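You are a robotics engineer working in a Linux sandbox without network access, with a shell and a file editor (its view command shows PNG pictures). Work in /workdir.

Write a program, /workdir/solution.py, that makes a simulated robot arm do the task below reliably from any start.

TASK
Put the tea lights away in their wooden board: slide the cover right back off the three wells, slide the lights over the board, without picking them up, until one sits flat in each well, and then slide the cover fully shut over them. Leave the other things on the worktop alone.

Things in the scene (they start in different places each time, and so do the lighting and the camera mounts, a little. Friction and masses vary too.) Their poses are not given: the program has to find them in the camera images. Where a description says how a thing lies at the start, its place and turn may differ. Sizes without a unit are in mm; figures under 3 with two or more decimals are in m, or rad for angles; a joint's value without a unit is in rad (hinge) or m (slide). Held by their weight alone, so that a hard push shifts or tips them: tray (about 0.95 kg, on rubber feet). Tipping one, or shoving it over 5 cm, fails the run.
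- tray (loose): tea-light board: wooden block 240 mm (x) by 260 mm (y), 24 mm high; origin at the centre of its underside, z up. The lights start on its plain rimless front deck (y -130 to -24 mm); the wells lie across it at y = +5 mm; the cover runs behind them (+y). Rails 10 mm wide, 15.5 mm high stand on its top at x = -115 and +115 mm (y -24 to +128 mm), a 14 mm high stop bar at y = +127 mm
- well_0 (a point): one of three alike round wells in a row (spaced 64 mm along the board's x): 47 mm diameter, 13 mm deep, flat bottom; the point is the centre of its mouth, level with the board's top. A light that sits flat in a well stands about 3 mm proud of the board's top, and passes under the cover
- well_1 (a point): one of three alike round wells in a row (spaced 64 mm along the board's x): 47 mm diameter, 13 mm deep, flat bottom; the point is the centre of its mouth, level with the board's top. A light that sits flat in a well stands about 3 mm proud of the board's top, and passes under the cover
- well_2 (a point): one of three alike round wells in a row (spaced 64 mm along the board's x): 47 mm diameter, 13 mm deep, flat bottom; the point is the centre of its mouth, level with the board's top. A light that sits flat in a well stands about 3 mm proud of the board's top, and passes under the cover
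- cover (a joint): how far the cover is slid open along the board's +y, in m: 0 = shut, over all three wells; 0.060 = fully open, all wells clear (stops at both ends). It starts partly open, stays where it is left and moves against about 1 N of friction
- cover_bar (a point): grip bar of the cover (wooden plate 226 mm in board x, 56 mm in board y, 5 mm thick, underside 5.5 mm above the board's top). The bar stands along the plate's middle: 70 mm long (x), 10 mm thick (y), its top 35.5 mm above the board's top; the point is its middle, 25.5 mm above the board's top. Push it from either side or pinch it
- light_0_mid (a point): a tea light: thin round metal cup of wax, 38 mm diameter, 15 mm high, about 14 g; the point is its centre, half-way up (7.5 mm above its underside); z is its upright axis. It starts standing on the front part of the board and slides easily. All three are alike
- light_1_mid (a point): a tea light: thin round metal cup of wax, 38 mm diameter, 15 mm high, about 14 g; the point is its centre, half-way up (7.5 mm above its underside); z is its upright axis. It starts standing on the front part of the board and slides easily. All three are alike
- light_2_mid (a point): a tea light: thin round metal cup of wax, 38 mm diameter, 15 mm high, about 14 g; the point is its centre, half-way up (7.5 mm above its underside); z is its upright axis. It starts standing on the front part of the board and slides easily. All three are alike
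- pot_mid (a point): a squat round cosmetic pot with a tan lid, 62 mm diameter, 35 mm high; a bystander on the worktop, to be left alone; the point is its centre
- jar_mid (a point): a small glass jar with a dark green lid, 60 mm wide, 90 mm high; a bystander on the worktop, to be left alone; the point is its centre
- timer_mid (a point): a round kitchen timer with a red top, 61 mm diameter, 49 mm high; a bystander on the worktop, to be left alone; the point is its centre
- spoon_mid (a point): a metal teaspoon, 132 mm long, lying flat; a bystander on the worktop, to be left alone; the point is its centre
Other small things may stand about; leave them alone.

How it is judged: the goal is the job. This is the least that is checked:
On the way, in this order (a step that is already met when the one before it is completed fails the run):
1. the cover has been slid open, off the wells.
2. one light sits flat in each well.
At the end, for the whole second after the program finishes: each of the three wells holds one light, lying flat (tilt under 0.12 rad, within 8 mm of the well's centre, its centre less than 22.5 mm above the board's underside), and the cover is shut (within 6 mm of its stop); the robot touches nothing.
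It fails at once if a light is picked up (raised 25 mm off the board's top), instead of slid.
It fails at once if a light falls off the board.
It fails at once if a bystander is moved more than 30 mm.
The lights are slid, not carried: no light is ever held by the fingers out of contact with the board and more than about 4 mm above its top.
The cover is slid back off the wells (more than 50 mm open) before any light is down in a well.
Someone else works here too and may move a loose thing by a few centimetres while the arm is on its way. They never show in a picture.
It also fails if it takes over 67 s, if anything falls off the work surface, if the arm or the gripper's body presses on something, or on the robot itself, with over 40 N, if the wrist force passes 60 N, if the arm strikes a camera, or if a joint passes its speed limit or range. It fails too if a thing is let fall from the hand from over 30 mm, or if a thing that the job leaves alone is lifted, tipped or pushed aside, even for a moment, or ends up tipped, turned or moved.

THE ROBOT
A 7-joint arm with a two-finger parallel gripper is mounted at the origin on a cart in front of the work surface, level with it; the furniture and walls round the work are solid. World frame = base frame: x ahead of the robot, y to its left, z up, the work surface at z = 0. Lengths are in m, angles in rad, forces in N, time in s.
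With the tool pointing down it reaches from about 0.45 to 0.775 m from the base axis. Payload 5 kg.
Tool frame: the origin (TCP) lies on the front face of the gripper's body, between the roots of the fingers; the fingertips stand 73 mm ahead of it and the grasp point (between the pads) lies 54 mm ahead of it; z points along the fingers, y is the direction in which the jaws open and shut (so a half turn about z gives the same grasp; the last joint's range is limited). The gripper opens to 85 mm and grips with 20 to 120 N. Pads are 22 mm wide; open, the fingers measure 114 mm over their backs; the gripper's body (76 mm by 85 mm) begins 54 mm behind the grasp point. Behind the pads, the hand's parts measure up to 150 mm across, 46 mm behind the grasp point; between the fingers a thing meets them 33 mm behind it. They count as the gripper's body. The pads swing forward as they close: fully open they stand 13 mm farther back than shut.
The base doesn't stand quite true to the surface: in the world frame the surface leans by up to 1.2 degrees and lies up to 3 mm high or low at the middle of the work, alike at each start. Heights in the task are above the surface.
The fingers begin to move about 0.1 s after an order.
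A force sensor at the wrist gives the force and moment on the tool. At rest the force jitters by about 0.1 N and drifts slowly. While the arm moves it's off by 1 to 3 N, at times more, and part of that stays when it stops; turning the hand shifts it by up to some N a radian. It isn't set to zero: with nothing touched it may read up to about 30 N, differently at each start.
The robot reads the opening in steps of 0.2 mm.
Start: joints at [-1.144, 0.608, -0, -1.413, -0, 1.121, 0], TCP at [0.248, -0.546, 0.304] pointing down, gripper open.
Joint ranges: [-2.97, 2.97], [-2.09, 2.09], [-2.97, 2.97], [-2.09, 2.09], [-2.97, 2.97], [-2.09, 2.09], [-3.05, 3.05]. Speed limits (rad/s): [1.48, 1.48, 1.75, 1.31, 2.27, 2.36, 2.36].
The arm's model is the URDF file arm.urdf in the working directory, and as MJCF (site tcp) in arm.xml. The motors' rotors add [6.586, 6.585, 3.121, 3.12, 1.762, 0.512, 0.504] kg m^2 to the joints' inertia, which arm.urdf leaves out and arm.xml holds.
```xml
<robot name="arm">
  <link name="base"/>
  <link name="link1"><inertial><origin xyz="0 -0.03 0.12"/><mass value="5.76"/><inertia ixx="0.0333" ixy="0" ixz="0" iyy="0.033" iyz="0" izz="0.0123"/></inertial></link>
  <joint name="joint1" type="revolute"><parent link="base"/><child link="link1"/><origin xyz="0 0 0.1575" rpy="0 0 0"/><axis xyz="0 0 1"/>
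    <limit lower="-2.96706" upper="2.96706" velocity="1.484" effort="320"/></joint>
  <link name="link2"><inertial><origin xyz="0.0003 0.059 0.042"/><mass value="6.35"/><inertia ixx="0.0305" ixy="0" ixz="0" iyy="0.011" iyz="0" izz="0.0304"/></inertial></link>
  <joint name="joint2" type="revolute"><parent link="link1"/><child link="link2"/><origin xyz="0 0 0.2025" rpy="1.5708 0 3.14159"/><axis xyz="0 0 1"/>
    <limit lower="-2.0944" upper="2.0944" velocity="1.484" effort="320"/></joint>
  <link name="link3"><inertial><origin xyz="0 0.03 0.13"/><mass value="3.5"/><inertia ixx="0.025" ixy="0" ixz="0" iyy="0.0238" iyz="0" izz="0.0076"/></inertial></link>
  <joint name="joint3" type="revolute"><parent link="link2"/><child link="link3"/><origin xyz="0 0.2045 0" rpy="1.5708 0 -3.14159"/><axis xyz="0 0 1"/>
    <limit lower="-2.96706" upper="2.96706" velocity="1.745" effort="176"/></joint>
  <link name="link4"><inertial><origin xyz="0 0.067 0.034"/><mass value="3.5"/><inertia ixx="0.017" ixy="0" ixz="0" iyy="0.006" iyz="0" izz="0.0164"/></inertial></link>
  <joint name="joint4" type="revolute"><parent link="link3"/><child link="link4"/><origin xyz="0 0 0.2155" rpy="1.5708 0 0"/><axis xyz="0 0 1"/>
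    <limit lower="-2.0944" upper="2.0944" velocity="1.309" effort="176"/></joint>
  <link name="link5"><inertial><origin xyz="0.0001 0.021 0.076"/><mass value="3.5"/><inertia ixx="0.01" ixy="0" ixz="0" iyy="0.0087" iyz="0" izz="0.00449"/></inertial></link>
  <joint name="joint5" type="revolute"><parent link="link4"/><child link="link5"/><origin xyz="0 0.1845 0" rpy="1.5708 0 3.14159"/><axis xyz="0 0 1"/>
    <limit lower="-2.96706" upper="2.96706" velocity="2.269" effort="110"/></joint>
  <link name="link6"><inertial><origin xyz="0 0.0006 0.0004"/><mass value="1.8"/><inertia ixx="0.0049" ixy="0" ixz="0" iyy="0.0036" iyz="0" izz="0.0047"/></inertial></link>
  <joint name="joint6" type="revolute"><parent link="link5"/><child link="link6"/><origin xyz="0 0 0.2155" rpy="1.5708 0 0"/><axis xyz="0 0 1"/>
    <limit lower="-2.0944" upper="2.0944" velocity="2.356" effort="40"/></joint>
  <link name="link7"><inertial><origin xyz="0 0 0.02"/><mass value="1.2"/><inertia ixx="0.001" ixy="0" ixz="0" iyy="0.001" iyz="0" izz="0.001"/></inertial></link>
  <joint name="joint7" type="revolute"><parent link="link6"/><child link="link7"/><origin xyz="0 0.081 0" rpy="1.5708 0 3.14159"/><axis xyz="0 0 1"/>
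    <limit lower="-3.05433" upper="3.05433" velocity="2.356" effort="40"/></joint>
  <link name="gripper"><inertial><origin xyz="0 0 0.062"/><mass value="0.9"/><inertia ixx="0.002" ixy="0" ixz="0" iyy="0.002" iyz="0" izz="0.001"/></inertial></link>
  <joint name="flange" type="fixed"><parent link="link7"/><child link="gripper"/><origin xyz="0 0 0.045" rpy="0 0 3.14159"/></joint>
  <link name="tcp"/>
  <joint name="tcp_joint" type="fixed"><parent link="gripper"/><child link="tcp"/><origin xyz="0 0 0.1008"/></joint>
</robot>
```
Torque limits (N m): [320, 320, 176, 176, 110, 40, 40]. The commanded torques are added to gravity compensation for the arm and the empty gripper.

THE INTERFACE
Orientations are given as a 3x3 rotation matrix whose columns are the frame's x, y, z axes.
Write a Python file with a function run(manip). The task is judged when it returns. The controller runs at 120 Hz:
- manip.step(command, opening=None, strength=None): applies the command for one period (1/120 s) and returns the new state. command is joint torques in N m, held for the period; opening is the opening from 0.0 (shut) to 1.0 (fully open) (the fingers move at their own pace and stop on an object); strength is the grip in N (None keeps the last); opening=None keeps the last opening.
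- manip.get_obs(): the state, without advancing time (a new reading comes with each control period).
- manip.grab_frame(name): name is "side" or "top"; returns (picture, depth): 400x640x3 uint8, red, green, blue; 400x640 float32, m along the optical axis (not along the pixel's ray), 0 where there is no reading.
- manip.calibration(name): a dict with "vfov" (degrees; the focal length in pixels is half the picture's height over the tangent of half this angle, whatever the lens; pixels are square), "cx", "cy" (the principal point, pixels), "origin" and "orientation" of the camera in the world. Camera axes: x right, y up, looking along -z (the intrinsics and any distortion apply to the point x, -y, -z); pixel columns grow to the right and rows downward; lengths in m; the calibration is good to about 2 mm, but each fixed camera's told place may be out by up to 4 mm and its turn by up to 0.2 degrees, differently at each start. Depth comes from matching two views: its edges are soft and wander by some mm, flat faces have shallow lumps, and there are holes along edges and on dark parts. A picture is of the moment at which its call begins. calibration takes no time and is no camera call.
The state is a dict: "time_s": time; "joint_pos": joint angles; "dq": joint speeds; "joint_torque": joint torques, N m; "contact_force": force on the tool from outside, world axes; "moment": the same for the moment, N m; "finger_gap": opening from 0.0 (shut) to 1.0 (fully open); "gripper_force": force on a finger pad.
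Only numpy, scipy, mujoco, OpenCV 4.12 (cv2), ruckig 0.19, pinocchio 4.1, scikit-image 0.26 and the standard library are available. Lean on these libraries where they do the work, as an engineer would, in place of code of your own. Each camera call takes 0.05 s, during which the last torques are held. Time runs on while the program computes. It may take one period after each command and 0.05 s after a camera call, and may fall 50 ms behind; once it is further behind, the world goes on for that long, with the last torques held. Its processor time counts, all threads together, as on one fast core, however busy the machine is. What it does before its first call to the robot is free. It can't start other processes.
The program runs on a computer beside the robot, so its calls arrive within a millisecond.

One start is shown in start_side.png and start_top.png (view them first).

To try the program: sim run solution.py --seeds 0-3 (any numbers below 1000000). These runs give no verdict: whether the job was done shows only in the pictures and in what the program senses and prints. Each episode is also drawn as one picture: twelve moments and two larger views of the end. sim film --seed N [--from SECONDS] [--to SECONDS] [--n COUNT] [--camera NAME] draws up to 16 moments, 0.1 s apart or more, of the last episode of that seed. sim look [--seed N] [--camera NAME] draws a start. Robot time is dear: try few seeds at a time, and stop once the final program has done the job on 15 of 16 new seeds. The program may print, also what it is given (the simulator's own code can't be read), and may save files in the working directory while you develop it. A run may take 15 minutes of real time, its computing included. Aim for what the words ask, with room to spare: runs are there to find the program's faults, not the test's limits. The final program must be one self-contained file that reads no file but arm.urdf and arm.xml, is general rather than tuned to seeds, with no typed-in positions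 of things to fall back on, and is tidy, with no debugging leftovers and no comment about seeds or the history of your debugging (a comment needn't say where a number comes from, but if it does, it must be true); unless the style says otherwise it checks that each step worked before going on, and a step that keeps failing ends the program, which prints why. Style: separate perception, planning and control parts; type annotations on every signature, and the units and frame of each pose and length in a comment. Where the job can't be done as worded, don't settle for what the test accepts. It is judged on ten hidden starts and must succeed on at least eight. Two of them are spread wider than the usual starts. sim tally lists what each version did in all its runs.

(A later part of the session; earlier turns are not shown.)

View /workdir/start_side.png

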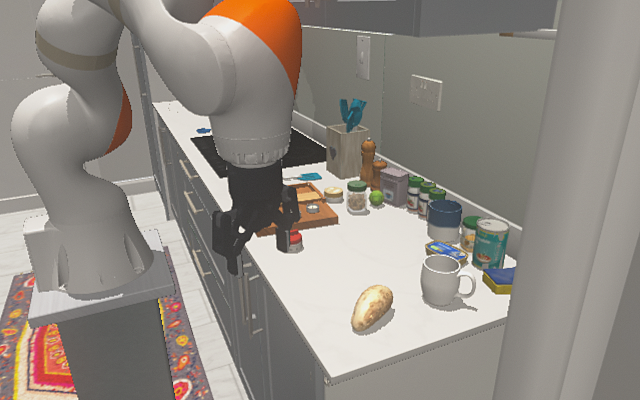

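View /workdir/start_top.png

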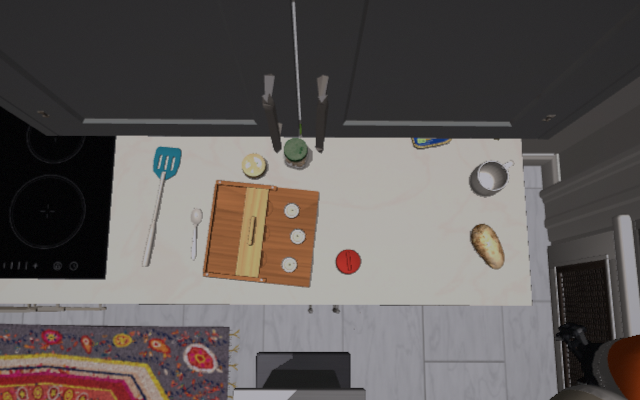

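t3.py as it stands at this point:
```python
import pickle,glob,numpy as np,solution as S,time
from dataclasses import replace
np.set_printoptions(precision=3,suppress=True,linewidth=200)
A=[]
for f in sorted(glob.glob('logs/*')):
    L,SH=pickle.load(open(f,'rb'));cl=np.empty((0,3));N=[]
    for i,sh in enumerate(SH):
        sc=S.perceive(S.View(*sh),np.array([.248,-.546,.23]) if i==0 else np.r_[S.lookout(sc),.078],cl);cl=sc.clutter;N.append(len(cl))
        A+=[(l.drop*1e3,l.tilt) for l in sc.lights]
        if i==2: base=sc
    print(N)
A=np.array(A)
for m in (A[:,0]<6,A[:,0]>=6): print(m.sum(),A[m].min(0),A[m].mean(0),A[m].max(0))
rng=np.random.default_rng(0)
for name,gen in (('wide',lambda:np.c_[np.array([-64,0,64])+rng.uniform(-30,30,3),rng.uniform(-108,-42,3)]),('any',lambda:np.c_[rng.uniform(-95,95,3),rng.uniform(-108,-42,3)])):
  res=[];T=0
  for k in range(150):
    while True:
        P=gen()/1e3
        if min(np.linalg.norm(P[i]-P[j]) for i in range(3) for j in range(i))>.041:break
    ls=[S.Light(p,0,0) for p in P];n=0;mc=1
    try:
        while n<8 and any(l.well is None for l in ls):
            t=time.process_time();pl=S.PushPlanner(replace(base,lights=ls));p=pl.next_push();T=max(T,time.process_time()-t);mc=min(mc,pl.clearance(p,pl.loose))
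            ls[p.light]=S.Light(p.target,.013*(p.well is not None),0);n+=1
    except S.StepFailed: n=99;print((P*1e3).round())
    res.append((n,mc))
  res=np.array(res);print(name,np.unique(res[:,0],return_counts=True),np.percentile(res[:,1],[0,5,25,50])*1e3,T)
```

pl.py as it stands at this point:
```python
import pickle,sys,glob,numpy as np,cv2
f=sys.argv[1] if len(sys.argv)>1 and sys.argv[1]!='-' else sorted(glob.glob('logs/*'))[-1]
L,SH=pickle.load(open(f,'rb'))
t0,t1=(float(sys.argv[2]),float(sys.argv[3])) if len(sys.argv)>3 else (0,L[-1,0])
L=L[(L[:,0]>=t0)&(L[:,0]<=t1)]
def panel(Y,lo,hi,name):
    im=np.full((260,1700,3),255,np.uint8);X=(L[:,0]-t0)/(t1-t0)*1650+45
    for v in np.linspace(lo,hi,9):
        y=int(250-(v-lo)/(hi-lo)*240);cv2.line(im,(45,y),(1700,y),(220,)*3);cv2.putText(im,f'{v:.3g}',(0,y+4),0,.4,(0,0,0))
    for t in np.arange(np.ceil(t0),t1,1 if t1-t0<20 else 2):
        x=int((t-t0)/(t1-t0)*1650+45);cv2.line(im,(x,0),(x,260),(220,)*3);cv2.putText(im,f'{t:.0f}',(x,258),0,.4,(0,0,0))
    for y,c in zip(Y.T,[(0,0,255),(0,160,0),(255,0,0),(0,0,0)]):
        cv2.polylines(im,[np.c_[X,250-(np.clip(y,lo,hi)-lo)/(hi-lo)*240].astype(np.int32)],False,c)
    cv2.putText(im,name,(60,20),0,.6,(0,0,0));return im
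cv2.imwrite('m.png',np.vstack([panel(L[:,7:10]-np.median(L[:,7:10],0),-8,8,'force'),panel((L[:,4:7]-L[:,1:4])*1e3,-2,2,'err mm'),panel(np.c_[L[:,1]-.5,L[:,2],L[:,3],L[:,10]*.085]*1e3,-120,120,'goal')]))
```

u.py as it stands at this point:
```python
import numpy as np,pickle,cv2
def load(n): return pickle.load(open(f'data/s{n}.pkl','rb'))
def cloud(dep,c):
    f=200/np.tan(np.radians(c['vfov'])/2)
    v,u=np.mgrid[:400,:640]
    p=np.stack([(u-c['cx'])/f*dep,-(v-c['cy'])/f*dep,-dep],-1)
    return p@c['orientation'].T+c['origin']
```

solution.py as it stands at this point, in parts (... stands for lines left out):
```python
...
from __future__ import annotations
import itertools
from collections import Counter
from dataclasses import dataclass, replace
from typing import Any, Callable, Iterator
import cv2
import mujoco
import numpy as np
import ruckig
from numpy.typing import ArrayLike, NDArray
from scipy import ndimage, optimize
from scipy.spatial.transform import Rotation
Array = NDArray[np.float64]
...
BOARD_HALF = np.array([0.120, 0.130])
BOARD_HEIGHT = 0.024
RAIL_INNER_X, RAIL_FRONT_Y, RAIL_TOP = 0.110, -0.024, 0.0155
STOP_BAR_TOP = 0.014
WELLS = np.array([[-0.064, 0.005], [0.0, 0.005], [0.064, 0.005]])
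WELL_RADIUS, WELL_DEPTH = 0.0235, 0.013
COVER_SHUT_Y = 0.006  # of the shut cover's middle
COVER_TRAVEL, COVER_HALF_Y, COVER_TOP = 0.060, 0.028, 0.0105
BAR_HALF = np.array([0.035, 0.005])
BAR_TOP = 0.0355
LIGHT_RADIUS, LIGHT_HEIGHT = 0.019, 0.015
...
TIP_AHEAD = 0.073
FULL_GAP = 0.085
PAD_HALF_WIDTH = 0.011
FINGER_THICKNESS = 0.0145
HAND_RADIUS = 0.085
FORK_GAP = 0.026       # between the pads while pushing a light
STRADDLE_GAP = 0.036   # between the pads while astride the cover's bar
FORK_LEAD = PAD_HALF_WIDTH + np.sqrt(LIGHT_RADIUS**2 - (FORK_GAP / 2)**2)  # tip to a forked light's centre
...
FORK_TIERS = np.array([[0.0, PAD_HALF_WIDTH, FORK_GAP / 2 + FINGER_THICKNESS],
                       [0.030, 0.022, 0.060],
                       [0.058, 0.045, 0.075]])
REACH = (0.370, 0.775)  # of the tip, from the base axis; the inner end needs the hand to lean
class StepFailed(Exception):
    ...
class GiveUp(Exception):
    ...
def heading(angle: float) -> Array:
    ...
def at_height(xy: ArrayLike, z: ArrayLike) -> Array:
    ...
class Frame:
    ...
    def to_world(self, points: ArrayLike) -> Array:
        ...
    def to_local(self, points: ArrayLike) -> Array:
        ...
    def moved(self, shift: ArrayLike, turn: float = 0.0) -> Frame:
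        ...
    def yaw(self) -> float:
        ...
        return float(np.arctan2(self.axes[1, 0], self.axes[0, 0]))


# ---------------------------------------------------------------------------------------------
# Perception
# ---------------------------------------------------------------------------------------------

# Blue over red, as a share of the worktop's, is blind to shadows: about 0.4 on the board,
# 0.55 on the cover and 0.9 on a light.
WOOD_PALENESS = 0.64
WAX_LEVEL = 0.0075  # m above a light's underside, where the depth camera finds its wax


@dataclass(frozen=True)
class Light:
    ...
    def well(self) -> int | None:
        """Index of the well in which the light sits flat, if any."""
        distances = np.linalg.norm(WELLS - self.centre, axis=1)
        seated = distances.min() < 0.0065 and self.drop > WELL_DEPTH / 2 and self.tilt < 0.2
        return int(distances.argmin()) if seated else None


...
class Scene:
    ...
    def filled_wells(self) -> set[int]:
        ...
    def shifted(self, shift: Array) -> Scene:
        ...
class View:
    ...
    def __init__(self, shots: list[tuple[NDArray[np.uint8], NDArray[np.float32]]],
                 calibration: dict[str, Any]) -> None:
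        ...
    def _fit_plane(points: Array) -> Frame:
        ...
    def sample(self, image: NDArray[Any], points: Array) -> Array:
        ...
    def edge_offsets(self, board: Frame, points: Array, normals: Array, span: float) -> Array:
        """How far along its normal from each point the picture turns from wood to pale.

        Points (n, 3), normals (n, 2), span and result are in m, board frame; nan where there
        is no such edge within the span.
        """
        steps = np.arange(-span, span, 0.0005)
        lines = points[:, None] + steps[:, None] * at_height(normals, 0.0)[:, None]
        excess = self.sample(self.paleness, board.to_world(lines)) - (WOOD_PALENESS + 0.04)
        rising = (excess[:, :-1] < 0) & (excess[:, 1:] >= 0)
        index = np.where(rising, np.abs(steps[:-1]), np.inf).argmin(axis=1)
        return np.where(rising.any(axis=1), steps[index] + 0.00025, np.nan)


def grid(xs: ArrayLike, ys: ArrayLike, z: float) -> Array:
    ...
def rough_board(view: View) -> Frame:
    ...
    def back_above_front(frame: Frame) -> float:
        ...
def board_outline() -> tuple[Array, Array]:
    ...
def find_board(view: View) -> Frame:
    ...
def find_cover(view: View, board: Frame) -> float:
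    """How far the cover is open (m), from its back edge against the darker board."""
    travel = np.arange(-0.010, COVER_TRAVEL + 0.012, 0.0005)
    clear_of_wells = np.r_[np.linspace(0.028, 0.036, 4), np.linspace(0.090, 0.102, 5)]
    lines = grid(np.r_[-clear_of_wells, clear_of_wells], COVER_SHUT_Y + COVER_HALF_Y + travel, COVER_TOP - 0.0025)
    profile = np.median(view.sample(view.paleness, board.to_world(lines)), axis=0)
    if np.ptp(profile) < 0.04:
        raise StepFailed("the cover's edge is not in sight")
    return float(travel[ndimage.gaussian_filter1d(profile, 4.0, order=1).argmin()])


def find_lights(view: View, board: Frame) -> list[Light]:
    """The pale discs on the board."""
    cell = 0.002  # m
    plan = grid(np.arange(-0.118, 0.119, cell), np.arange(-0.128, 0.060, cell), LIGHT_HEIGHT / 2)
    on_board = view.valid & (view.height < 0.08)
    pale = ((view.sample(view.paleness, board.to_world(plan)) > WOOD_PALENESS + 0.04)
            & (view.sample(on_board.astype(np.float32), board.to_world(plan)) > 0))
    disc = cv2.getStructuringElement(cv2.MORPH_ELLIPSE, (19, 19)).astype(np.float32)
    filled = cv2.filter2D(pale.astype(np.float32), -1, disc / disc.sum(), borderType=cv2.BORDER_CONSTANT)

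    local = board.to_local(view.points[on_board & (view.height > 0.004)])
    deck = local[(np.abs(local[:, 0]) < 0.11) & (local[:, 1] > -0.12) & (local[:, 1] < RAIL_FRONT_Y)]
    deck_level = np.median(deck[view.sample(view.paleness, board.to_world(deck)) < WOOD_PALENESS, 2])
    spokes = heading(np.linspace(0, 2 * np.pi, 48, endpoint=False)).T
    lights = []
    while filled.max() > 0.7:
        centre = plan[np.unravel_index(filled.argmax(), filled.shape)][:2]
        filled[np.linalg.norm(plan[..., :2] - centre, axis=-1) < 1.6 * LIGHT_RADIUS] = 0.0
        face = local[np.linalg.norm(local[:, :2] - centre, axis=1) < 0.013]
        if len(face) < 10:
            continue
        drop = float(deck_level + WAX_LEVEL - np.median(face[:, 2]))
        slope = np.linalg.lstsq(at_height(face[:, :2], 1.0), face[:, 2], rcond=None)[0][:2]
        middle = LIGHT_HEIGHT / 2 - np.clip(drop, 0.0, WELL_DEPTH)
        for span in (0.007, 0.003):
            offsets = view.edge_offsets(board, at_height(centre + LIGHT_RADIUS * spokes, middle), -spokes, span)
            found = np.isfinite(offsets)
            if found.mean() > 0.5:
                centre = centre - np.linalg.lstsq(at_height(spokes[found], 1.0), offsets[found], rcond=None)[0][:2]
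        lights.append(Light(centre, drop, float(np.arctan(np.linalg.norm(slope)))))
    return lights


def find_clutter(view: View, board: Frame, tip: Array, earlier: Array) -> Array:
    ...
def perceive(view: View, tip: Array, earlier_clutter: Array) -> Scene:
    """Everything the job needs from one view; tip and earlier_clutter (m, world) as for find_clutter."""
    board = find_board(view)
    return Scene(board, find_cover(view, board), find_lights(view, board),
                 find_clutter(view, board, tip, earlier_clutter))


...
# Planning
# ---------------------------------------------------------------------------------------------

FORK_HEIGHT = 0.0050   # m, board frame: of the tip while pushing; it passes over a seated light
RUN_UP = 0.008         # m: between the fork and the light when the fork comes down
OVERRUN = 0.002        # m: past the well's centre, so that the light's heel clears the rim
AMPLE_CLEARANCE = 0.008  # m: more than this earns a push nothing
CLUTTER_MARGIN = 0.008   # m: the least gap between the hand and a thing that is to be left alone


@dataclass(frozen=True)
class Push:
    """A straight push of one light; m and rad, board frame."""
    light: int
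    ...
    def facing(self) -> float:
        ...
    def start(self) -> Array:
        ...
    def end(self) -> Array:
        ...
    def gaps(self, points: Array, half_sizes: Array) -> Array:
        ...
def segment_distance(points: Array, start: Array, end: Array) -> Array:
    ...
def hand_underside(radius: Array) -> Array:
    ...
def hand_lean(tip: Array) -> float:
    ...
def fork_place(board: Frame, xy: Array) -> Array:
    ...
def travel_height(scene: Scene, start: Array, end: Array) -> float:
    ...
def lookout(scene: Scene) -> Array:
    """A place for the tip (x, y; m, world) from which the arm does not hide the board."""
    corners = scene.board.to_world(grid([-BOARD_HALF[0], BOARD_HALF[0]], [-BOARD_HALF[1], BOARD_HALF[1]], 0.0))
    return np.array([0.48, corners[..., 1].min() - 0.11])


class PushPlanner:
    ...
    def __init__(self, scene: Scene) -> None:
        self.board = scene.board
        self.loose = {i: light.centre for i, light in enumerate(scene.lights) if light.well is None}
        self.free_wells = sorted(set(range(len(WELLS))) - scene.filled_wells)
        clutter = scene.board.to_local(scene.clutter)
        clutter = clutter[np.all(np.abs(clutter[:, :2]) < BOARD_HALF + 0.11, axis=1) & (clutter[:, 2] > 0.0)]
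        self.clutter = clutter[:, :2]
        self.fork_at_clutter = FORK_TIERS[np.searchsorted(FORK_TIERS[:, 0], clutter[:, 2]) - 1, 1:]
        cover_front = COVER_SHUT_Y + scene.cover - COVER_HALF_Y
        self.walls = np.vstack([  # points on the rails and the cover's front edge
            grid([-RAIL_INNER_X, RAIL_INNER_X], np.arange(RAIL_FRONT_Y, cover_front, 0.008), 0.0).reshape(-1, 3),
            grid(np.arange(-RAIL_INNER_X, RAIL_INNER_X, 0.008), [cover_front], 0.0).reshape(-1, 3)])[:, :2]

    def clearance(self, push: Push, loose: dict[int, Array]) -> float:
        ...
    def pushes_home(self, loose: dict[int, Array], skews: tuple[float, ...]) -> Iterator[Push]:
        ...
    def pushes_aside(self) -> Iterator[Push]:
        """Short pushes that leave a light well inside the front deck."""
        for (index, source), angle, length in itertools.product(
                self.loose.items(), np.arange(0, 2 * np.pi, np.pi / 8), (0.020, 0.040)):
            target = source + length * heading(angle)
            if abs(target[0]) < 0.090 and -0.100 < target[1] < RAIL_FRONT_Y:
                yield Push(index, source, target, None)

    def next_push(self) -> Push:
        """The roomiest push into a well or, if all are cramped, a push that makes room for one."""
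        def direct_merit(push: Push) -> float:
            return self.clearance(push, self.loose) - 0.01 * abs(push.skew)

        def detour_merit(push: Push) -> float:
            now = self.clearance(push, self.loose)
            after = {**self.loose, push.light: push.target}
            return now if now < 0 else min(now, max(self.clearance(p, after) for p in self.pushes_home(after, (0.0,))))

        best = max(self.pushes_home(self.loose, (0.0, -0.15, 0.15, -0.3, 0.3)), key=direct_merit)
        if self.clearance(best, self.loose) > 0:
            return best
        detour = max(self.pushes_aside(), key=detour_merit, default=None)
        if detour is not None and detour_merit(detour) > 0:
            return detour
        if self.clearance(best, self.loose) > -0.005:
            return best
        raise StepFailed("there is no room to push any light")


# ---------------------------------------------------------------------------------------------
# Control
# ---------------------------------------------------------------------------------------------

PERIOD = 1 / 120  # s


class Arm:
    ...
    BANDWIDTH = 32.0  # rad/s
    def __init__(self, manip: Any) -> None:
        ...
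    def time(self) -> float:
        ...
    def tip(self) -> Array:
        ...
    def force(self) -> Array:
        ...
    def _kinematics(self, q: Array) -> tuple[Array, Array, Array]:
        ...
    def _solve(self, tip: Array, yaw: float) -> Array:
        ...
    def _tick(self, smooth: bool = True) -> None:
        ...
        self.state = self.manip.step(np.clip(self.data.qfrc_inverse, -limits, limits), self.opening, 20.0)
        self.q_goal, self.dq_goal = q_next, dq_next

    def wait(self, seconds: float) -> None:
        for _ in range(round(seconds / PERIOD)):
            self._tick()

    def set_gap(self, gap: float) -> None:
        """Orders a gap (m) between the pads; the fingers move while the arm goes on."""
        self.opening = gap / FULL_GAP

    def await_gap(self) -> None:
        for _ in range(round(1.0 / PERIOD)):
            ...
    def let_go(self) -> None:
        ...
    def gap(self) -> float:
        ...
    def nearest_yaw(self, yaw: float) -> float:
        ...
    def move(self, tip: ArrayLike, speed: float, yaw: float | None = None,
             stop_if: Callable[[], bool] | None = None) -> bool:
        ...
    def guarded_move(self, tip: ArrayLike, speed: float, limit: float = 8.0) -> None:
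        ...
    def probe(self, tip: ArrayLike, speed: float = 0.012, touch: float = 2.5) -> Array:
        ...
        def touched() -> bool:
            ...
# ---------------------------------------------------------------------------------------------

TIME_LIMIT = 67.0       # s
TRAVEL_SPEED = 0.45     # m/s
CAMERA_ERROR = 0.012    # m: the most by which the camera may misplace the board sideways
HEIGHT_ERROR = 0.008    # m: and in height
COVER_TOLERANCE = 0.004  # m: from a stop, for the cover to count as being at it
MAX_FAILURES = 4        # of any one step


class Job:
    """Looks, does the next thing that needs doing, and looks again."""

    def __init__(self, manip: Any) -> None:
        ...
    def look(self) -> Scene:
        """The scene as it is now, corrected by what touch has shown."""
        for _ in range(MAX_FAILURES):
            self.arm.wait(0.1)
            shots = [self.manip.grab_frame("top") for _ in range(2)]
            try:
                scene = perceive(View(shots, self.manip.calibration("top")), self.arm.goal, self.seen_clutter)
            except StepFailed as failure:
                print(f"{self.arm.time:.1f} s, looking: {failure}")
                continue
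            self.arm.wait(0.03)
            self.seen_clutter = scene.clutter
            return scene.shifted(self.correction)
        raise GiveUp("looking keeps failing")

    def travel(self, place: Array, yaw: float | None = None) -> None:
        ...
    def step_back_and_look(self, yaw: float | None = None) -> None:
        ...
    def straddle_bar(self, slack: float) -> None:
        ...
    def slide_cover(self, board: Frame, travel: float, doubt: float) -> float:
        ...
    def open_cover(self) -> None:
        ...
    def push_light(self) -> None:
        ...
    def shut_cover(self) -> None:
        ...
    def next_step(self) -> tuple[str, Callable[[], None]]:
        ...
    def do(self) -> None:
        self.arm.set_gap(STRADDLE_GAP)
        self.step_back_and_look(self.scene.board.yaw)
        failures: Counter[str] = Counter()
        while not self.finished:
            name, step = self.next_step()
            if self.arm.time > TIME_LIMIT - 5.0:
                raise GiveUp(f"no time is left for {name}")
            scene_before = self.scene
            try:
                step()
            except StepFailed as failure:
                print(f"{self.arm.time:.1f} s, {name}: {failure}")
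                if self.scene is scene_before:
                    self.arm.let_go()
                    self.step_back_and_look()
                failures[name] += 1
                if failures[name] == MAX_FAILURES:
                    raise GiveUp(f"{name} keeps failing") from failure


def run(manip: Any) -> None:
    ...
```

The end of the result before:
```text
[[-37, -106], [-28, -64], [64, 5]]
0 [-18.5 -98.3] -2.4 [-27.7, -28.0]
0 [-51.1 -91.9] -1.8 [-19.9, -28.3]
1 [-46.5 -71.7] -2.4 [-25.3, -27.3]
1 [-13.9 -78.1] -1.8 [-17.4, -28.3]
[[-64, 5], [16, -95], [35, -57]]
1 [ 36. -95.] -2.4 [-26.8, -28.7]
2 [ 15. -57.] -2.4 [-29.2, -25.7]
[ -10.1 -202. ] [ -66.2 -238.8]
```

```bash
cd /workdir; python - <<'E'
s=open('solution.py').read()
def R(a,b):
    global s
    assert s.count(a)==1,a
    s=s.replace(a,b)
def B(a,b,new):
    global s
    i=s.index(a);j=s.index(b,i)
    s=s[:i]+new+s[j:]
R("""        seated = distances.min() < 0.0065 and self.drop > WELL_DEPTH / 2 and self.tilt < 0.2
""","""        heel_drop = self.drop - 0.012 * self.tilt  # m, near the higher edge: small if that hangs on the rim
        seated = distances.min() < 0.0065 and heel_drop > 0.0062
""")
R("(0.020, 0.040))","(0.020, 0.040, 0.060))")
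R("abs(target[0]) < 0.090 and -0.100 < target[1] < RAIL_FRONT_Y","abs(target[0]) < 0.098 and -0.108 < target[1] < RAIL_FRONT_Y")
R("leave a light well inside the front deck","leave a light wholly on the front deck")
B("        def detour_merit","# ----",'''        def detour_merit(push: Push) -> float:
            now = self.clearance(push, self.loose)
            if now < -BRUSH:
                return -np.inf
            after = {**self.loose, push.light: push.target}
            return min(now, max(self.clearance(home, after) for home in self.pushes_home(after, (0.0,))))

        direct = max(self.pushes_home(self.loose, (0.0, -0.15, 0.15, -0.3, 0.3)), key=direct_merit)
        room = self.clearance(direct, self.loose)
        if room < 0:
            detour = max(self.pushes_aside(), key=detour_merit, default=None)
            if detour is not None and detour_merit(detour) > max(room + 0.002, -BRUSH):
                return detour
        if room < -BRUSH:
            raise StepFailed("there is no room to push any light")
        return direct


''')
R("CLUTTER_MARGIN = ","BRUSH = 0.006  # m: by how much the fork may overlap another light when there is no better push\nCLUTTER_MARGIN = ")
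open('solution.py','w').write(s)
E
python t3.py | tail -32
cat > inj.txt <<'E'

# ---- fault injection: false beliefs stand in for things being moved after the look
_oc=Job.open_cover;_pl=Job.push_light;CNT=Counter()
def _oc2(self):
    CNT['o']+=1
    if CNT['o']==1 and OPEN_SHIFT is not None: self.scene=self.scene.shifted(self.scene.board.axes@np.array(OPEN_SHIFT))
    _oc(self)
Job.open_cover=_oc2
def _pl2(self):
    global OVERRUN
    CNT['p']+=1; OVERRUN=SHORT.get(CNT['p'],0.002)
    if CNT['p'] in LSHIFT: self.scene=replace(self.scene,lights=[replace(l,centre=l.centre+LSHIFT[CNT['p']]) if l.well is None else l for l in self.scene.lights])
    if CNT['p'] in BSHIFT: self.scene=self.scene.shifted(self.scene.board.axes@np.array(BSHIFT[CNT['p']]))
    _pl(self)
Job.push_light=_pl2
E
(cat solution.py hook.txt inj.txt; echo "OPEN_SHIFT=[-.028,.003,0];SHORT={1:-.007};LSHIFT={};BSHIFT={}") > devA.py
(cat solution.py hook.txt inj.txt; echo "OPEN_SHIFT=[.01,-.022,0];SHORT={};LSHIFT={1:[.0,.028],3:[.022,0]};BSHIFT={}") > devB.py
(cat solution.py hook.txt inj.txt; echo "OPEN_SHIFT=None;SHORT={};LSHIFT={};BSHIFT={1:[.012,.025,0]}") > devC.py
sim run devA.py --seeds 5-5; sim run devB.py --seeds 6-6; sim run devC.py --seeds 7-7
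```

```text
[1851, 1848, 1849, 1824, 1840, 1845, 1855]
[1555, 1561, 1639, 1590, 1565, 1577, 1593]
[1892, 1866, 1880, 1824, 1807, 1862, 1855]
[1660, 1622, 1531, 1522, 1536, 1584, 1647]
[1499, 1551, 1553, 1549, 1565, 1593, 1549]
[1869, 1812, 1825, 1823, 1837, 1850, 1841]
72 [-2.891  0.011] [-0.03   0.084] [2.344 0.185]
36 [9.159 0.01 ] [12.375  0.083] [14.046  0.191]
wide (array([3., 4.]), array([138,  12])) [-5.022 -1.059  4.746  7.188] 0.18704064299999956
[[-94. -45.]
 [ 50. -47.]
 [ 24. -80.]]
[[  51. -101.]
 [  30.  -62.]
 [  74.  -62.]]
any (array([ 3.,  4.,  5., 99.]), array([110,  33,   5,   2])) [-5.99  -3.632  2.044  6.21 ] 0.2177247720000004
seed 5: ran (50.74 s, 0.36 s of it while the program computed)
  peaks (forces smoothed over 0.04 s; joint_speed as a share of its limit): {'wrist_N': 9.97, 'joint_speed': 0.72}
  printed:
    0.3 look [495.7 -36.2  18.4] -0.109 cov 9.5 [-61.5 -84.6   0.4   6.5] [ 12.2 -95.   -0.2   9. ] [ 80.3 -57.9   1.5   9.4] corr [0. 0. 0.]
    1.9 look [495.5 -36.3  18.5] -0.109 cov 9.5 [-61.3 -84.7  -0.5   2.8] [ 12.6 -94.8   0.2   3.9] [ 80.3 -57.8   0.4  10.8] corr [0. 0. 0.]
    4.58 probe [469.6 -14.8  31.2]
    7.12 probe [476.1  45.4  39.2]
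    9.2 s, opening the cover: the fingers did not reach the ordered gap
    11.90 probe [469.5 -14.8  31.2]
    12.7 s, opening the cover: the hand met something in its way
    14.5 look [495.5 -34.6  18.4] -0.108 cov 60.5 [-61.4 -84.6   0.    9.5] [ 12.5 -94.4  -0.4   5.2] [ 80.4 -57.6   0.9  21.4] corr [0. 0. 0.]
    17.27 probe [502.5  31.5  31.5]
    18.77 probe [503.7  44.1  39.5]
    21.49 probe [548.4  26.3  40. ]
    23.8 look [495.4 -34.6  18.5] -0.108 cov 60.5 [-61.4 -84.5   0.4   5.6] [ 12.6 -94.4  -1.    3.6] [ 80.5 -57.5   1.    6.4] corr [0. 0. 0.]
       push [ 12.6 -94.4] [ 0.9 -1.9] 1 0.0 clr 8.0
    30.3 look [495.4 -34.6  18.4] -0.108 cov 60.5 [-61.3 -84.6   0.9   5. ] [ 0.6  2.5 13.6  6.8] [ 80.4 -57.5   0.5  14.9] corr [0.3 0.1 2.5]
       push [ 80.4 -57.5] [63.5  6.9] 2 0.0 clr 8.0
    36.2 look [495.4 -34.6  18.5] -0.108 cov 60.5 [-61.3 -84.6   1.1   1.9] [ 0.5  2.5 14.6  5.1] [63.8  3.9 12.4  8.7] corr [0.3 0.1 2.5]
       push [-61.3 -84.6] [-64.1   7. ] 0 0.0 clr 8.0
    42.6 look [495.4 -34.6  18.4] -0.108 cov 60.5 [-62.1   4.1  14.5   5.6] [ 0.6  2.5 12.9 14.1] [64.   4.  13.4  3.4] corr [0.3 0.1 2.5]
    47.44 probe [494.7 -41.7  39.4]
    49.4 look [495.4 -34.7  18.3] -0.108 cov 0.5 corr [0.3 0.1 2.5]
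    Done in 49.4 s: three lights seated, cover shut.
    logs/1799215718299612180.pkl
seed 5 drawn, picture: /workdir/pics/film_19_5.png
1 run
seed 6: ran (27.36 s, 0.15 s of it while the program computed)
  peaks (forces smoothed over 0.04 s; joint_speed as a share of its limit): {'wrist_N': 15.35, 'joint_speed': 0.6}
  printed:
    0.3 look [515.5  61.3  21.7] -0.061 cov 30.5 [-64.5 -77.3  -0.4   8.2] [  2.1 -42.3   2.1   8.9] [ 72.1 -77.6   0.8   5.4] corr [0. 0. 0.]
    1.9 look [515.5  61.2  21.7] -0.061 cov 30.5 [-64.4 -77.2  -0.3   2.7] [  2.  -42.3   1.    7. ] [ 72.  -77.5   0.2   9.9] corr [0. 0. 0.]
    3.8 s, opening the cover: the hand met something in its way
    5.0 s, opening the cover: the hand met something in its way
    6.6 look [515.5  61.2  21.7] -0.061 cov 30.5 [-64.4 -77.2   0.1   2.7] [  2.  -42.3   1.4   3.4] [ 72.1 -77.5   0.8  12. ] corr [0. 0. 0.]
    9.63 probe [517.7  97.7  31.5]
    12.03 probe [520.2 141.7  39.4]
    14.85 probe [564.4 126.   40. ]
    17.1 look [515.5  61.3  21.7] -0.062 cov 60.5 [-64.4 -77.4   0.5   8. ] [  2.  -42.3   0.8   5.5] [ 72.5 -77.3   2.5  15.2] corr [0. 0. 0.]
       push [-64.4 -49.4] [-64.   7.] 0 0.0 clr 8.0
    18.8 s, pushing a light: the hand met something in its way
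       push [-64.4 -49.4] [-64.   7.] 0 0.0 clr 8.0
    20.1 s, pushing a light: the hand met something in its way
    21.6 look [515.5  61.3  21.7] -0.061 cov 60.5 [-64.6 -77.3  -0.5   2.1] [  2.1 -42.2   1.8   8.7] [ 72.2 -77.4   0.8   7.5] corr [-0.9  1.6 -0.6]
       push [ 24.1 -42.2] [-0.9  6.8] 1 0.0 clr 8.0
    23.2 s, pushing a light: the hand met something in its way
       push [ 24.1 -42.2] [-0.9  6.8] 1 0.0 clr 8.0
    24.5 s, pushing a light: the hand met something in its way
    26.1 look [515.5  61.3  21.7] -0.061 cov 60.5 [-64.6 -77.3   0.2   0.4] [  2.1 -42.2   2.1   9.3] [ 72.5 -77.9   0.3   7.9] corr [-0.9  1.6 -0.6]
    Stopped: pushing a light keeps failing.
    logs/1799215785141982714.pkl
seed 6 drawn, picture: /workdir/pics/film_20_6.png
1 run
seed 7: ran (39.74 s, 0.32 s of it while the program computed)
  peaks (forces smoothed over 0.04 s; joint_speed as a share of its limit): {'wrist_N': 5.65, 'joint_speed': 0.62}
  printed:
    0.3 look [510.7   5.3  26.5] -0.136 cov 15.0 [-67.3 -55.4   0.5   8.3] [ -0.2 -67.7   0.4   2.5] [ 77.3 -88.   -1.    7.8] corr [0. 0. 0.]
    1.9 look [510.7   5.3  26.6] -0.135 cov 15.5 [-67.3 -55.4   0.3   2.6] [ -0.1 -67.7   0.5   6.9] [ 77.4 -88.   -0.5  11.7] corr [0. 0. 0.]
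    5.33 probe [513.5  26.6  31.6]
    7.96 probe [521.1  83.3  39.6]
    10.78 probe [563.9  64.4  40.3]
    13.1 look [510.7   5.5  26.5] -0.135 cov 60.5 [-67.3 -55.6  -0.2   7.8] [ -0.3 -67.7  -0.5  17.1] [ 77.3 -88.1  -0.5   6.7] corr [0. 0. 0.]
       push [ -0.3 -67.7] [0. 7.] 1 0.0 clr 8.0
    19.2 look [510.7   5.4  26.5] -0.135 cov 60.5 [-67.2 -55.6  -1.    6.4] [ 0.8  4.4 12.2  6.2] [ 77.3 -88.   -0.7   1.7] corr [-0.9 -0.3 -5.4]
       push [ 77.3 -88. ] [63.7  7. ] 2 0.0 clr 8.0
    25.7 look [510.7   5.5  26.5] -0.135 cov 60.5 [-67.3 -55.6   0.4   5.6] [ 0.9  4.4 12.9  7.3] [66.5  5.5 11.4  9.2] corr [-0.9 -0.3 -5.4]
       push [-67.3 -55.6] [-63.9   7. ] 0 0.0 clr 8.0
    31.6 look [510.7   5.5  26.6] -0.135 cov 60.5 [-61.9   5.9  13.5   9.3] [ 0.7  4.4 11.1 10.3] [66.4  5.5 10.9  3.4] corr [-0.9 -0.3 -5.4]
    36.48 probe [508.5  -2.   39.6]
    38.4 look [510.6   5.3  26.4] -0.135 cov 0.5 corr [-0.9 -0.3 -5.4]
    Done in 38.4 s: three lights seated, cover shut.
    logs/1799215880715791416.pkl
seed 7 drawn, picture: /workdir/pics/film_21_7.png
1 run
```

```bash
cd /workdir; tail -1 devC.py; python pl.py - 13 20; sim film --seed 7 --from 14.2 --to 18.2 --n 9 --camera side
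```

View /workdir/m.png

```text
OPEN_SHIFT=None;SHORT={};LSHIFT={};BSHIFT={1:[.012,.025,0]}
picture: /workdir/pics/part_0_7.png
```

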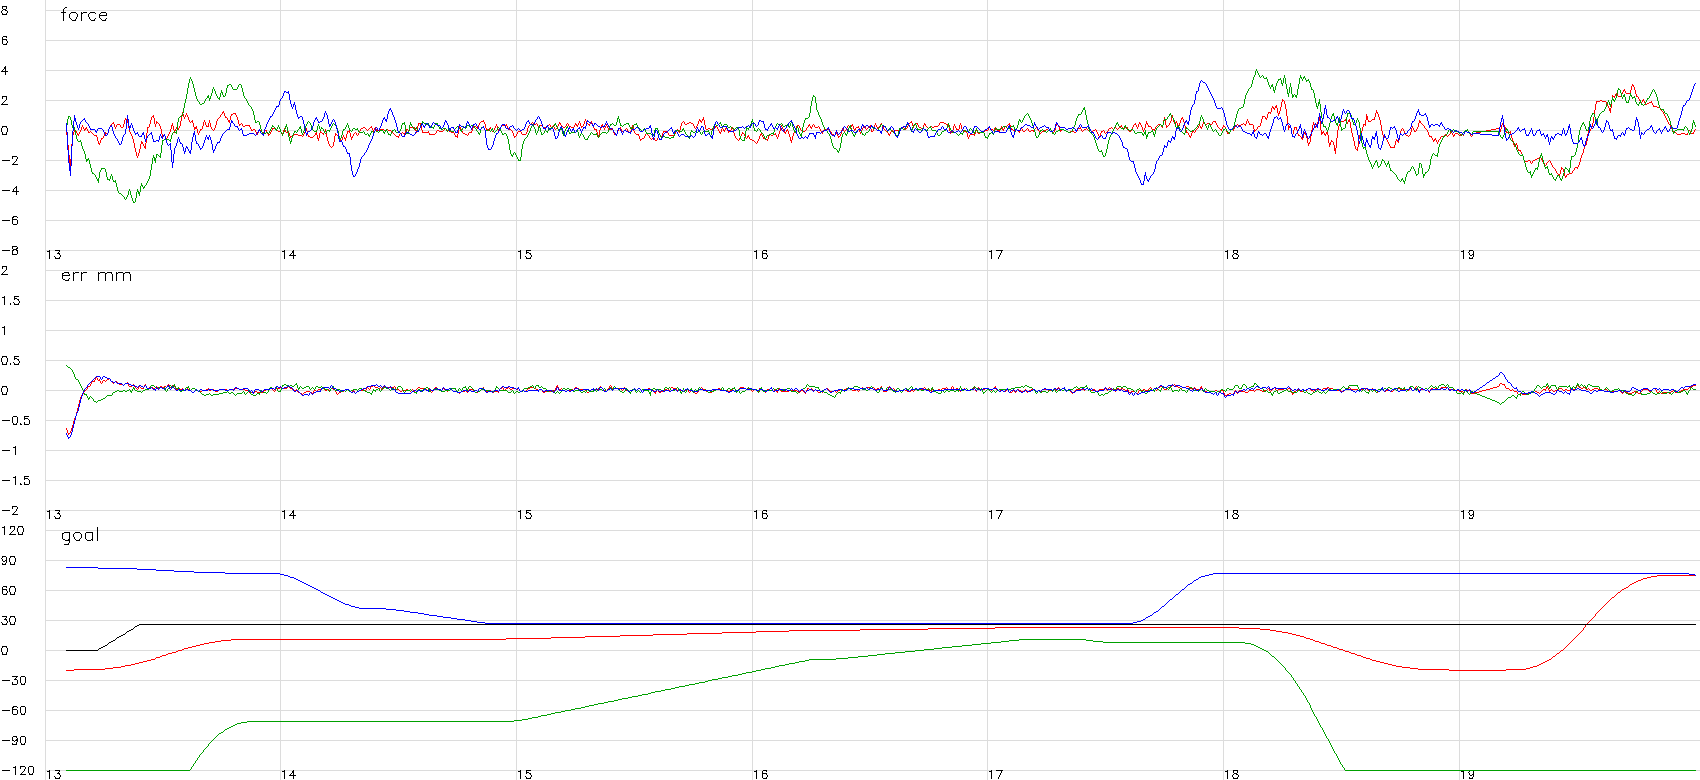

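View /workdir/pics/part_0_7.png

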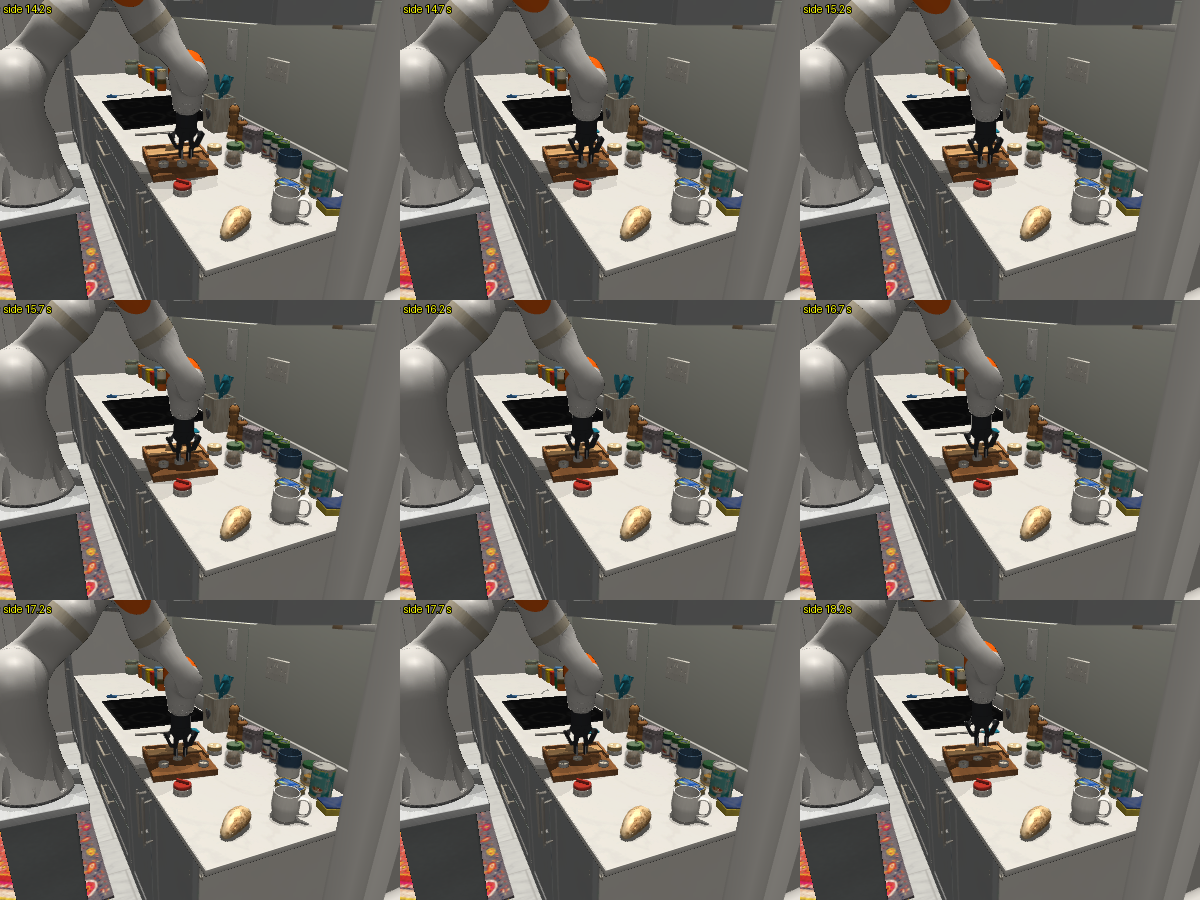

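```bash
cd /workdir; python - <<'E'
s=open('solution.py').read()
def R(a,b):
    global s
    assert s.count(a)==1,a
    s=s.replace(a,b)
def B(a,b,new):
    global s
    i=s.index(a);j=s.index(b,i)
    s=s[:i]+new+s[j:]
B("            scene_before = self.scene\n","def run(",'''            try:
                step()
                failures[name] = 0
            except StepFailed as failure:
                print(f"{self.arm.time:.1f} s, {name}: {failure}")
                self.arm.let_go()
                self.step_back_and_look()
                failures[name] += 1
                if failures[name] == MAX_FAILURES:
                    raise GiveUp(f"{name} keeps failing") from failure


''')
R("# of any one step","# of any one step in a row")
R("    def set_gap(",'''    def rest(self) -> None:
        """Settles and leaves the motors idle, so that the arm stays put while the program computes."""
        self.wait(0.15)
        self.state = self.manip.step(np.zeros(7))

    def set_gap(''')
R("            self.arm.wait(0.1)\n            shots","            self.arm.rest()\n            shots")
R("            self.arm.wait(0.03)\n","")
R("corners[..., 1].min() - 0.11","corners[..., 1].min() - 0.13")
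open('solution.py','w').write(s)
E
cat > t5.py <<'E'
from u import *
import solution as S
np.set_printoptions(precision=2,suppress=True,linewidth=200)
for n in range(12):
    d=load(n);v=S.View(d['top'][:2],d['top_cal']);sc=S.perceive(v,np.array([.248,-.546,.23]),np.empty((0,3)));b=sc.board
    f=lambda g:np.percentile(v.sample(v.paleness,b.to_world(g)),[2,50,98])
    r=np.linspace(-1,1,20);l=sc.lights[0].centre
    print(n,f(S.grid(r*.1,.105+r*.01,0)),f(S.grid(r*.1,.006+sc.cover+r*.022,.01)),f(S.grid(l[0]+r*.012,l[1]+r*.012,.008)),d['top'][0][0][150:300,200:380].max((0,1)))
E
python t5.py
(cat solution.py hook.txt inj.txt; echo "OPEN_SHIFT=[-.028,.003,0];SHORT={1:-.0105};LSHIFT={};BSHIFT={}") > devA.py
(cat solution.py hook.txt inj.txt; echo "OPEN_SHIFT=[.0,.032,0];SHORT={};LSHIFT={1:[.024,-.01]};BSHIFT={}") > devB.py
sim run devA.py --seeds 8-8; sim run devB.py --seeds 10-10
```

```text
0 [0.44 0.44 0.45] [0.59 0.59 0.6 ] [0.89 0.9  0.9 ] [202 206 185]
1 [0.41 0.42 0.43] [0.57 0.58 0.59] [0.89 0.9  0.91] [193 193 164]
2 [0.43 0.43 0.44] [0.57 0.58 0.58] [0.89 0.89 0.91] [213 209 207]
3 [0.43 0.44 0.45] [0.59 0.6  0.6 ] [0.89 0.89 0.9 ] [217 212 206]
4 [0.4  0.4  0.41] [0.55 0.59 0.65] [0.9  0.97 1.01] [183 184 189]
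5 [0.38 0.38 0.39] [0.56 0.61 0.65] [0.91 0.97 1.02] [179 180 187]
6 [0.46 0.48 0.49] [0.61 0.66 0.71] [0.92 0.96 0.99] [155 152 156]
7 [0.41 0.41 0.42] [0.55 0.56 0.58] [0.9  0.95 1.01] [161 159 162]
8 [0.39 0.39 0.4 ] [0.57 0.67 0.72] [0.92 0.98 1.04] [177 180 189]
9 [0.41 0.41 0.42] [0.56 0.58 0.62] [0.92 0.97 1.02] [185 184 186]
10 [0.48 0.49 0.51] [0.58 0.59 0.6 ] [0.88 0.89 0.9 ] [198 196 179]
11 [0.42 0.43 0.44] [0.57 0.57 0.58] [0.89 0.89 0.91] [210 202 181]
seed 8: ran (49.14 s, 0.3 s of it while the program computed)
  peaks (forces smoothed over 0.04 s; joint_speed as a share of its limit): {'wrist_N': 5.66, 'joint_speed': 0.63}
  printed:
    0.2 look [504.9  -1.2  27.2] 0.143 cov 27.5 [-65.2 -64.7  -0.4   5.1] [  0.3 -69.5   0.8   8.3] [ 64.9 -93.6  -1.7  10.6] corr [0. 0. 0.]
    1.8 look [504.8  -1.3  27.1] 0.144 cov 27.5 [-71.7  39.8  -1.7   7.3] [-65.1 -64.5  -0.4   6.2] [  0.2 -69.4  -0.5   6.7] [ 65.  -93.6  -1.5   4.9] corr [0. 0. 0.]
    5.37 probe [471.9  30.8  31.1]
    7.54 probe [465.5  73.9  39. ]
    9.6 s, opening the cover: the fingers did not reach the ordered gap
    11.8 look [504.8  -1.1  27.2] 0.144 cov 60.0 [-65.3 -64.4   0.   14.4] [  0.3 -69.6   0.5   9.8] [ 64.9 -93.7  -2.    5.2] corr [0. 0. 0.]
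    15.57 probe [495.3  64.2  31.3]
    17.18 probe [493.3  78.   39.3]
    19.81 probe [542.   72.   39.8]
    22.0 look [504.8  -1.   27.1] 0.144 cov 60.5 [-65.3 -64.5  -0.2  12.5] [  0.2 -69.6  -0.8   6.1] [ 64.9 -93.6  -1.    9.2] corr [0. 0. 0.]
       push [-65.3 -64.5] [-64.2  -5.5] 0 0.0 clr 8.0
    27.8 look [504.8  -1.   27.3] 0.144 cov 60.5 [-64.    4.9  13.5   5.5] [  0.3 -69.6   0.6  12.6] [ 64.9 -93.6  -1.3   1.9] corr [ 1.3  1.1 -6. ]
       push [  0.3 -69.6] [-0.  7.] 1 0.0 clr 8.0
    34.0 look [504.8  -1.1  27.3] 0.144 cov 60.5 [-64.1   4.8  11.9   6.8] [ 1.7  5.9 12.   9. ] [ 64.9 -93.6  -0.5  11.6] corr [ 1.3  1.1 -6. ]
       push [ 64.9 -93.6] [64.  7.] 2 0.0 clr 8.0
    40.8 look [504.8  -1.1  27.1] 0.144 cov 60.5 [-64.    4.8  13.1  11.6] [ 1.9  6.  13.3  3. ] [65.4  6.1 13.9  9.1] corr [ 1.3  1.1 -6. ]
    45.74 probe [506.9  -7.2  39.6]
    47.7 look [504.8  -1.2  27.2] 0.144 cov 0.5 corr [ 1.3  1.1 -6. ]
    Done in 47.7 s: three lights seated, cover shut.
    logs/1799216049592942341.pkl
seed 8 drawn, picture: /workdir/pics/film_22_8.png
1 run
seed 10: ran (38.68 s, 0.53 s of it while the program computed)
  peaks (forces smoothed over 0.04 s; joint_speed as a share of its limit): {'wrist_N': 7.99, 'joint_speed': 0.67}
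  printed:
    0.2 look [509.8 -77.5  24.5] -0.177 cov 20.0 [-62.7 -65.8   0.4  14.7] [  7.3 -54.8   0.1   7.8] [ 82.7 -86.9  -1.8  13.4] corr [0. 0. 0.]
    1.6 look [509.7 -77.5  24.8] -0.177 cov 19.5 [-62.5 -66.    0.9  11.2] [  7.3 -54.7  -0.3  10.2] [ 82.9 -86.9   1.    4.9] corr [0. 0. 0.]
    4.0 s, opening the cover: the hand met something in its way
    5.6 look [509.8 -77.4  24.6] -0.177 cov 19.5 [-62.6 -66.1   0.6  14.3] [  7.2 -54.9   0.3   9.9] [ 82.7 -87.   -0.6   4.8] corr [0. 0. 0.]
    8.98 probe [514.2 -52.3  31.8]
    11.38 probe [523.2  -1.4  39.9]
    14.12 probe [566.  -22.2  40.4]
    16.3 look [509.7 -77.3  24.8] -0.178 cov 60.5 [-62.7 -66.1  -1.1  12.3] [  7.6 -54.6  -0.4  10.5] [ 82.7 -86.8  -1.   10.8] corr [0. 0. 0.]
       push [-38.7 -76.1] [-64.6   6.9] 0 0.0 clr 8.0
    22.7 look [509.7 -77.3  24.7] -0.177 cov 60.5 [-90.7   2.8  -1.2   6.2] [  7.5 -54.6  -0.3   8.2] [ 82.7 -86.8  -0.8   4.7] corr [-0.4 -1.8 -3.5]
    22.7 s, pushing a light: the light did not settle in its well
    23.1 look [509.8 -77.3  24.7] -0.178 cov 60.5 [-90.7   2.7   0.5   1.7] [  7.6 -54.7   0.4   3.3] [ 82.7 -86.8  -0.7   5.1] corr [-0.4 -1.8 -3.5]
       push [ 82.7 -86.8] [63.6  7. ] 2 0.0 clr 8.0
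    29.7 look [509.7 -77.3  24.8] -0.177 cov 60.5 [-90.7   2.8  -0.1   9.5] [  7.5 -54.6  -0.3  10.9] [62.5  6.3 13.8  6.9] corr [-0.4 -1.8 -3.5]
       push [  7.5 -54.6] [-0.2  7. ] 1 0.0 clr 8.0
    35.7 look [509.8 -77.3  24.6] -0.177 cov 60.5 [-90.7   2.8   0.2   4. ] [-0.5  7.8 13.1 10. ] [62.5  6.4 14.1  3.9] corr [-0.4 -1.8 -3.5]
    35.7 s, pushing a light: there is no room to push any light
    36.1 look [509.7 -77.3  24.8] -0.177 cov 60.5 [-90.7   2.8  -0.8   5.9] [-0.6  7.8 12.6  4.9] [62.5  6.4 12.8 12.3] corr [-0.4 -1.8 -3.5]
    36.1 s, pushing a light: there is no room to push any light
    36.4 look [509.8 -77.3  24.6] -0.177 cov 60.5 [-90.7   2.8  -0.2   0.6] [-0.6  7.8 12.6  3.1] [62.5  6.4 13.1 14.1] corr [-0.4 -1.8 -3.5]
    36.4 s, pushing a light: there is no room to push any light
    36.8 look [509.7 -77.3  24.8] -0.177 cov 60.5 [-90.7   2.7  -0.4   5.1] [-0.5  7.7 13.1  2.8] [62.5  6.3 13.4  1.9] corr [-0.4 -1.8 -3.5]
    36.8 s, pushing a light: there is no room to push any light
    37.2 look [509.8 -77.3  24.7] -0.177 cov 60.5 [-90.7   2.8   0.7   5. ] [-0.6  7.8 13.3  4.9] [62.4  6.3 12.6  9.3] corr [-0.4 -1.8 -3.5]
    Stopped: pushing a light keeps failing.
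    logs/1799216139696456617.pkl
seed 10 drawn, picture: /workdir/pics/film_23_10.png
1 run
```

```bash
cd /workdir; python - <<'E'
s=open('solution.py').read()
def R(a,b):
    global s
    assert s.count(a)==1,a
    s=s.replace(a,b)
def B(a,b,new):
    global s
    i=s.index(a);j=s.index(b,i)
    s=s[:i]+new+s[j:]
B("# Blue over red","WAX_LEVEL","""# "Paleness" is blue over red, as a share of the worktop's. It is blind to shadows: 0.4 to 0.5 on
# the board, 0.55 to 0.7 on the cover and 0.9 or more on a light. "Yellowness" is green over red.
WOOD_PALENESS = 0.72
""")
R("board.to_world(lines)) - (WOOD_PALENESS + 0.04)","board.to_world(lines)) - WOOD_PALENESS")
R("> WOOD_PALENESS + 0.04)","> WOOD_PALENESS)")
R("np.median(view.sample(view.paleness, board.to_world(lines)), axis=0)","np.median(view.sample(view.paleness + view.yellowness, board.to_world(lines)), axis=0)")
R('''def find_lights(view: View, board: Frame) -> list[Light]:
    """The pale discs on the board."""''','''def cover_front(cover: float) -> float:
    """Board y (m) of the cover's front edge when it is open by cover (m)."""
    return COVER_SHUT_Y + cover - COVER_HALF_Y


def find_lights(view: View, board: Frame, cover: float) -> list[Light]:
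    """The pale discs on the board in front of the cover, which is open by cover (m)."""''')
R("np.arange(-0.128, 0.060, cell)","np.arange(-0.128, cover_front(cover), cell)")
R("""    return Scene(board, find_cover(view, board), find_lights(view, board),
                 find_clutter(view, board, tip, earlier_clutter))""","""    cover = find_cover(view, board)
    return Scene(board, cover, find_lights(view, board, cover), find_clutter(view, board, tip, earlier_clutter))""")
R("        cover_front = COVER_SHUT_Y + scene.cover - COVER_HALF_Y\n","        front = cover_front(scene.cover)\n")
R("RAIL_FRONT_Y, cover_front, 0.008","RAIL_FRONT_Y, front, 0.008")
R("[cover_front]","[front]")
open('solution.py','w').write(s)
E
(cat solution.py hook.txt; cat <<'E'
def _do(self):
    self.step_back_and_look(self.scene.board.yaw); self.open_cover()
    a,b=self.arm,self.scene.board
    l=sorted(self.scene.lights,key=lambda l:l.centre[0])[1]
    a.set_gap(0);self.travel(b.to_world([*l.centre,0]),b.yaw+np.pi/2)
    a.move(b.to_world([*l.centre,.02]),.1)
    z=b.to_local(a.probe(b.to_world([*l.centre,-.003])));print('wax',z*1e3)
    a.move(b.to_world([*l.centre,z[2]+.003]),.1)
    a.move(b.to_world([l.centre[0],l.centre[1]+.025,z[2]+.003]),.04);print('tip',b.to_local(a.goal)*1e3)
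    a.move(a.goal+[0,0,.02],.1);a.move(b.to_world([l.centre[0],-.11,.03]),.1);a.move(b.to_world([l.centre[0],-.11,.006]),.1)
    print('deck',b.to_local(a.probe(b.to_world([l.centre[0],-.11,-.005])))*1e3)
    self.step_back_and_look()
Job.do=_do
E
) > devC.py; sim run devC.py --seeds 7-7
```

```text
seed 7: ran (22.01 s, 0.17 s of it while the program computed)
  peaks (forces smoothed over 0.04 s; joint_speed as a share of its limit): {'wrist_N': 6.21, 'joint_speed': 0.6}
  printed:
    0.2 look [510.7   5.2  26.5] -0.135 cov 15.5 [-67.2 -55.3   0.3   4.6] [ -0.2 -67.6   0.2  10.9] [ 77.2 -87.8  -0.6   8.5] corr [0. 0. 0.]
    1.7 look [510.6   5.2  26.6] -0.136 cov 15.5 [-67.1 -55.3  -0.2   9. ] [ -0.1 -67.6   0.4   9.8] [ 77.3 -87.8  -0.1   3. ] corr [0. 0. 0.]
    5.35 probe [513.5  26.5  31.6]
    7.97 probe [521.1  83.3  39.7]
    10.79 probe [564.   64.5  40.4]
    13.0 look [510.6   5.4  26.5] -0.135 cov 60.5 [-67.2 -55.6   0.2   7.2] [ -0.1 -67.8   1.1  13.8] [ 77.4 -88.   -0.5  11.9] corr [0. 0. 0.]
    16.04 probe [500.5 -62.   24.2]
    wax [ -0.1 -67.8   3.1]
    tip [ -0.1 -42.8   6.1]
    19.12 probe [ 494.8 -103.8   22.2]
    deck [  -0.1 -110.     1.3]
    20.6 look [510.6   5.4  26.4] -0.135 cov 60.5 [-67.2 -55.5   1.    9.7] [  0.7 -46.4  -0.9   9.3] [ 77.4 -88.   -1.1   7. ] corr [-0.8 -0.2 -5.5]
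    Done in 20.6 s: three lights seated, cover shut.
    logs/1799216245165760747.pkl
seed 7 drawn, picture: /workdir/pics/film_24_7.png
1 run
```

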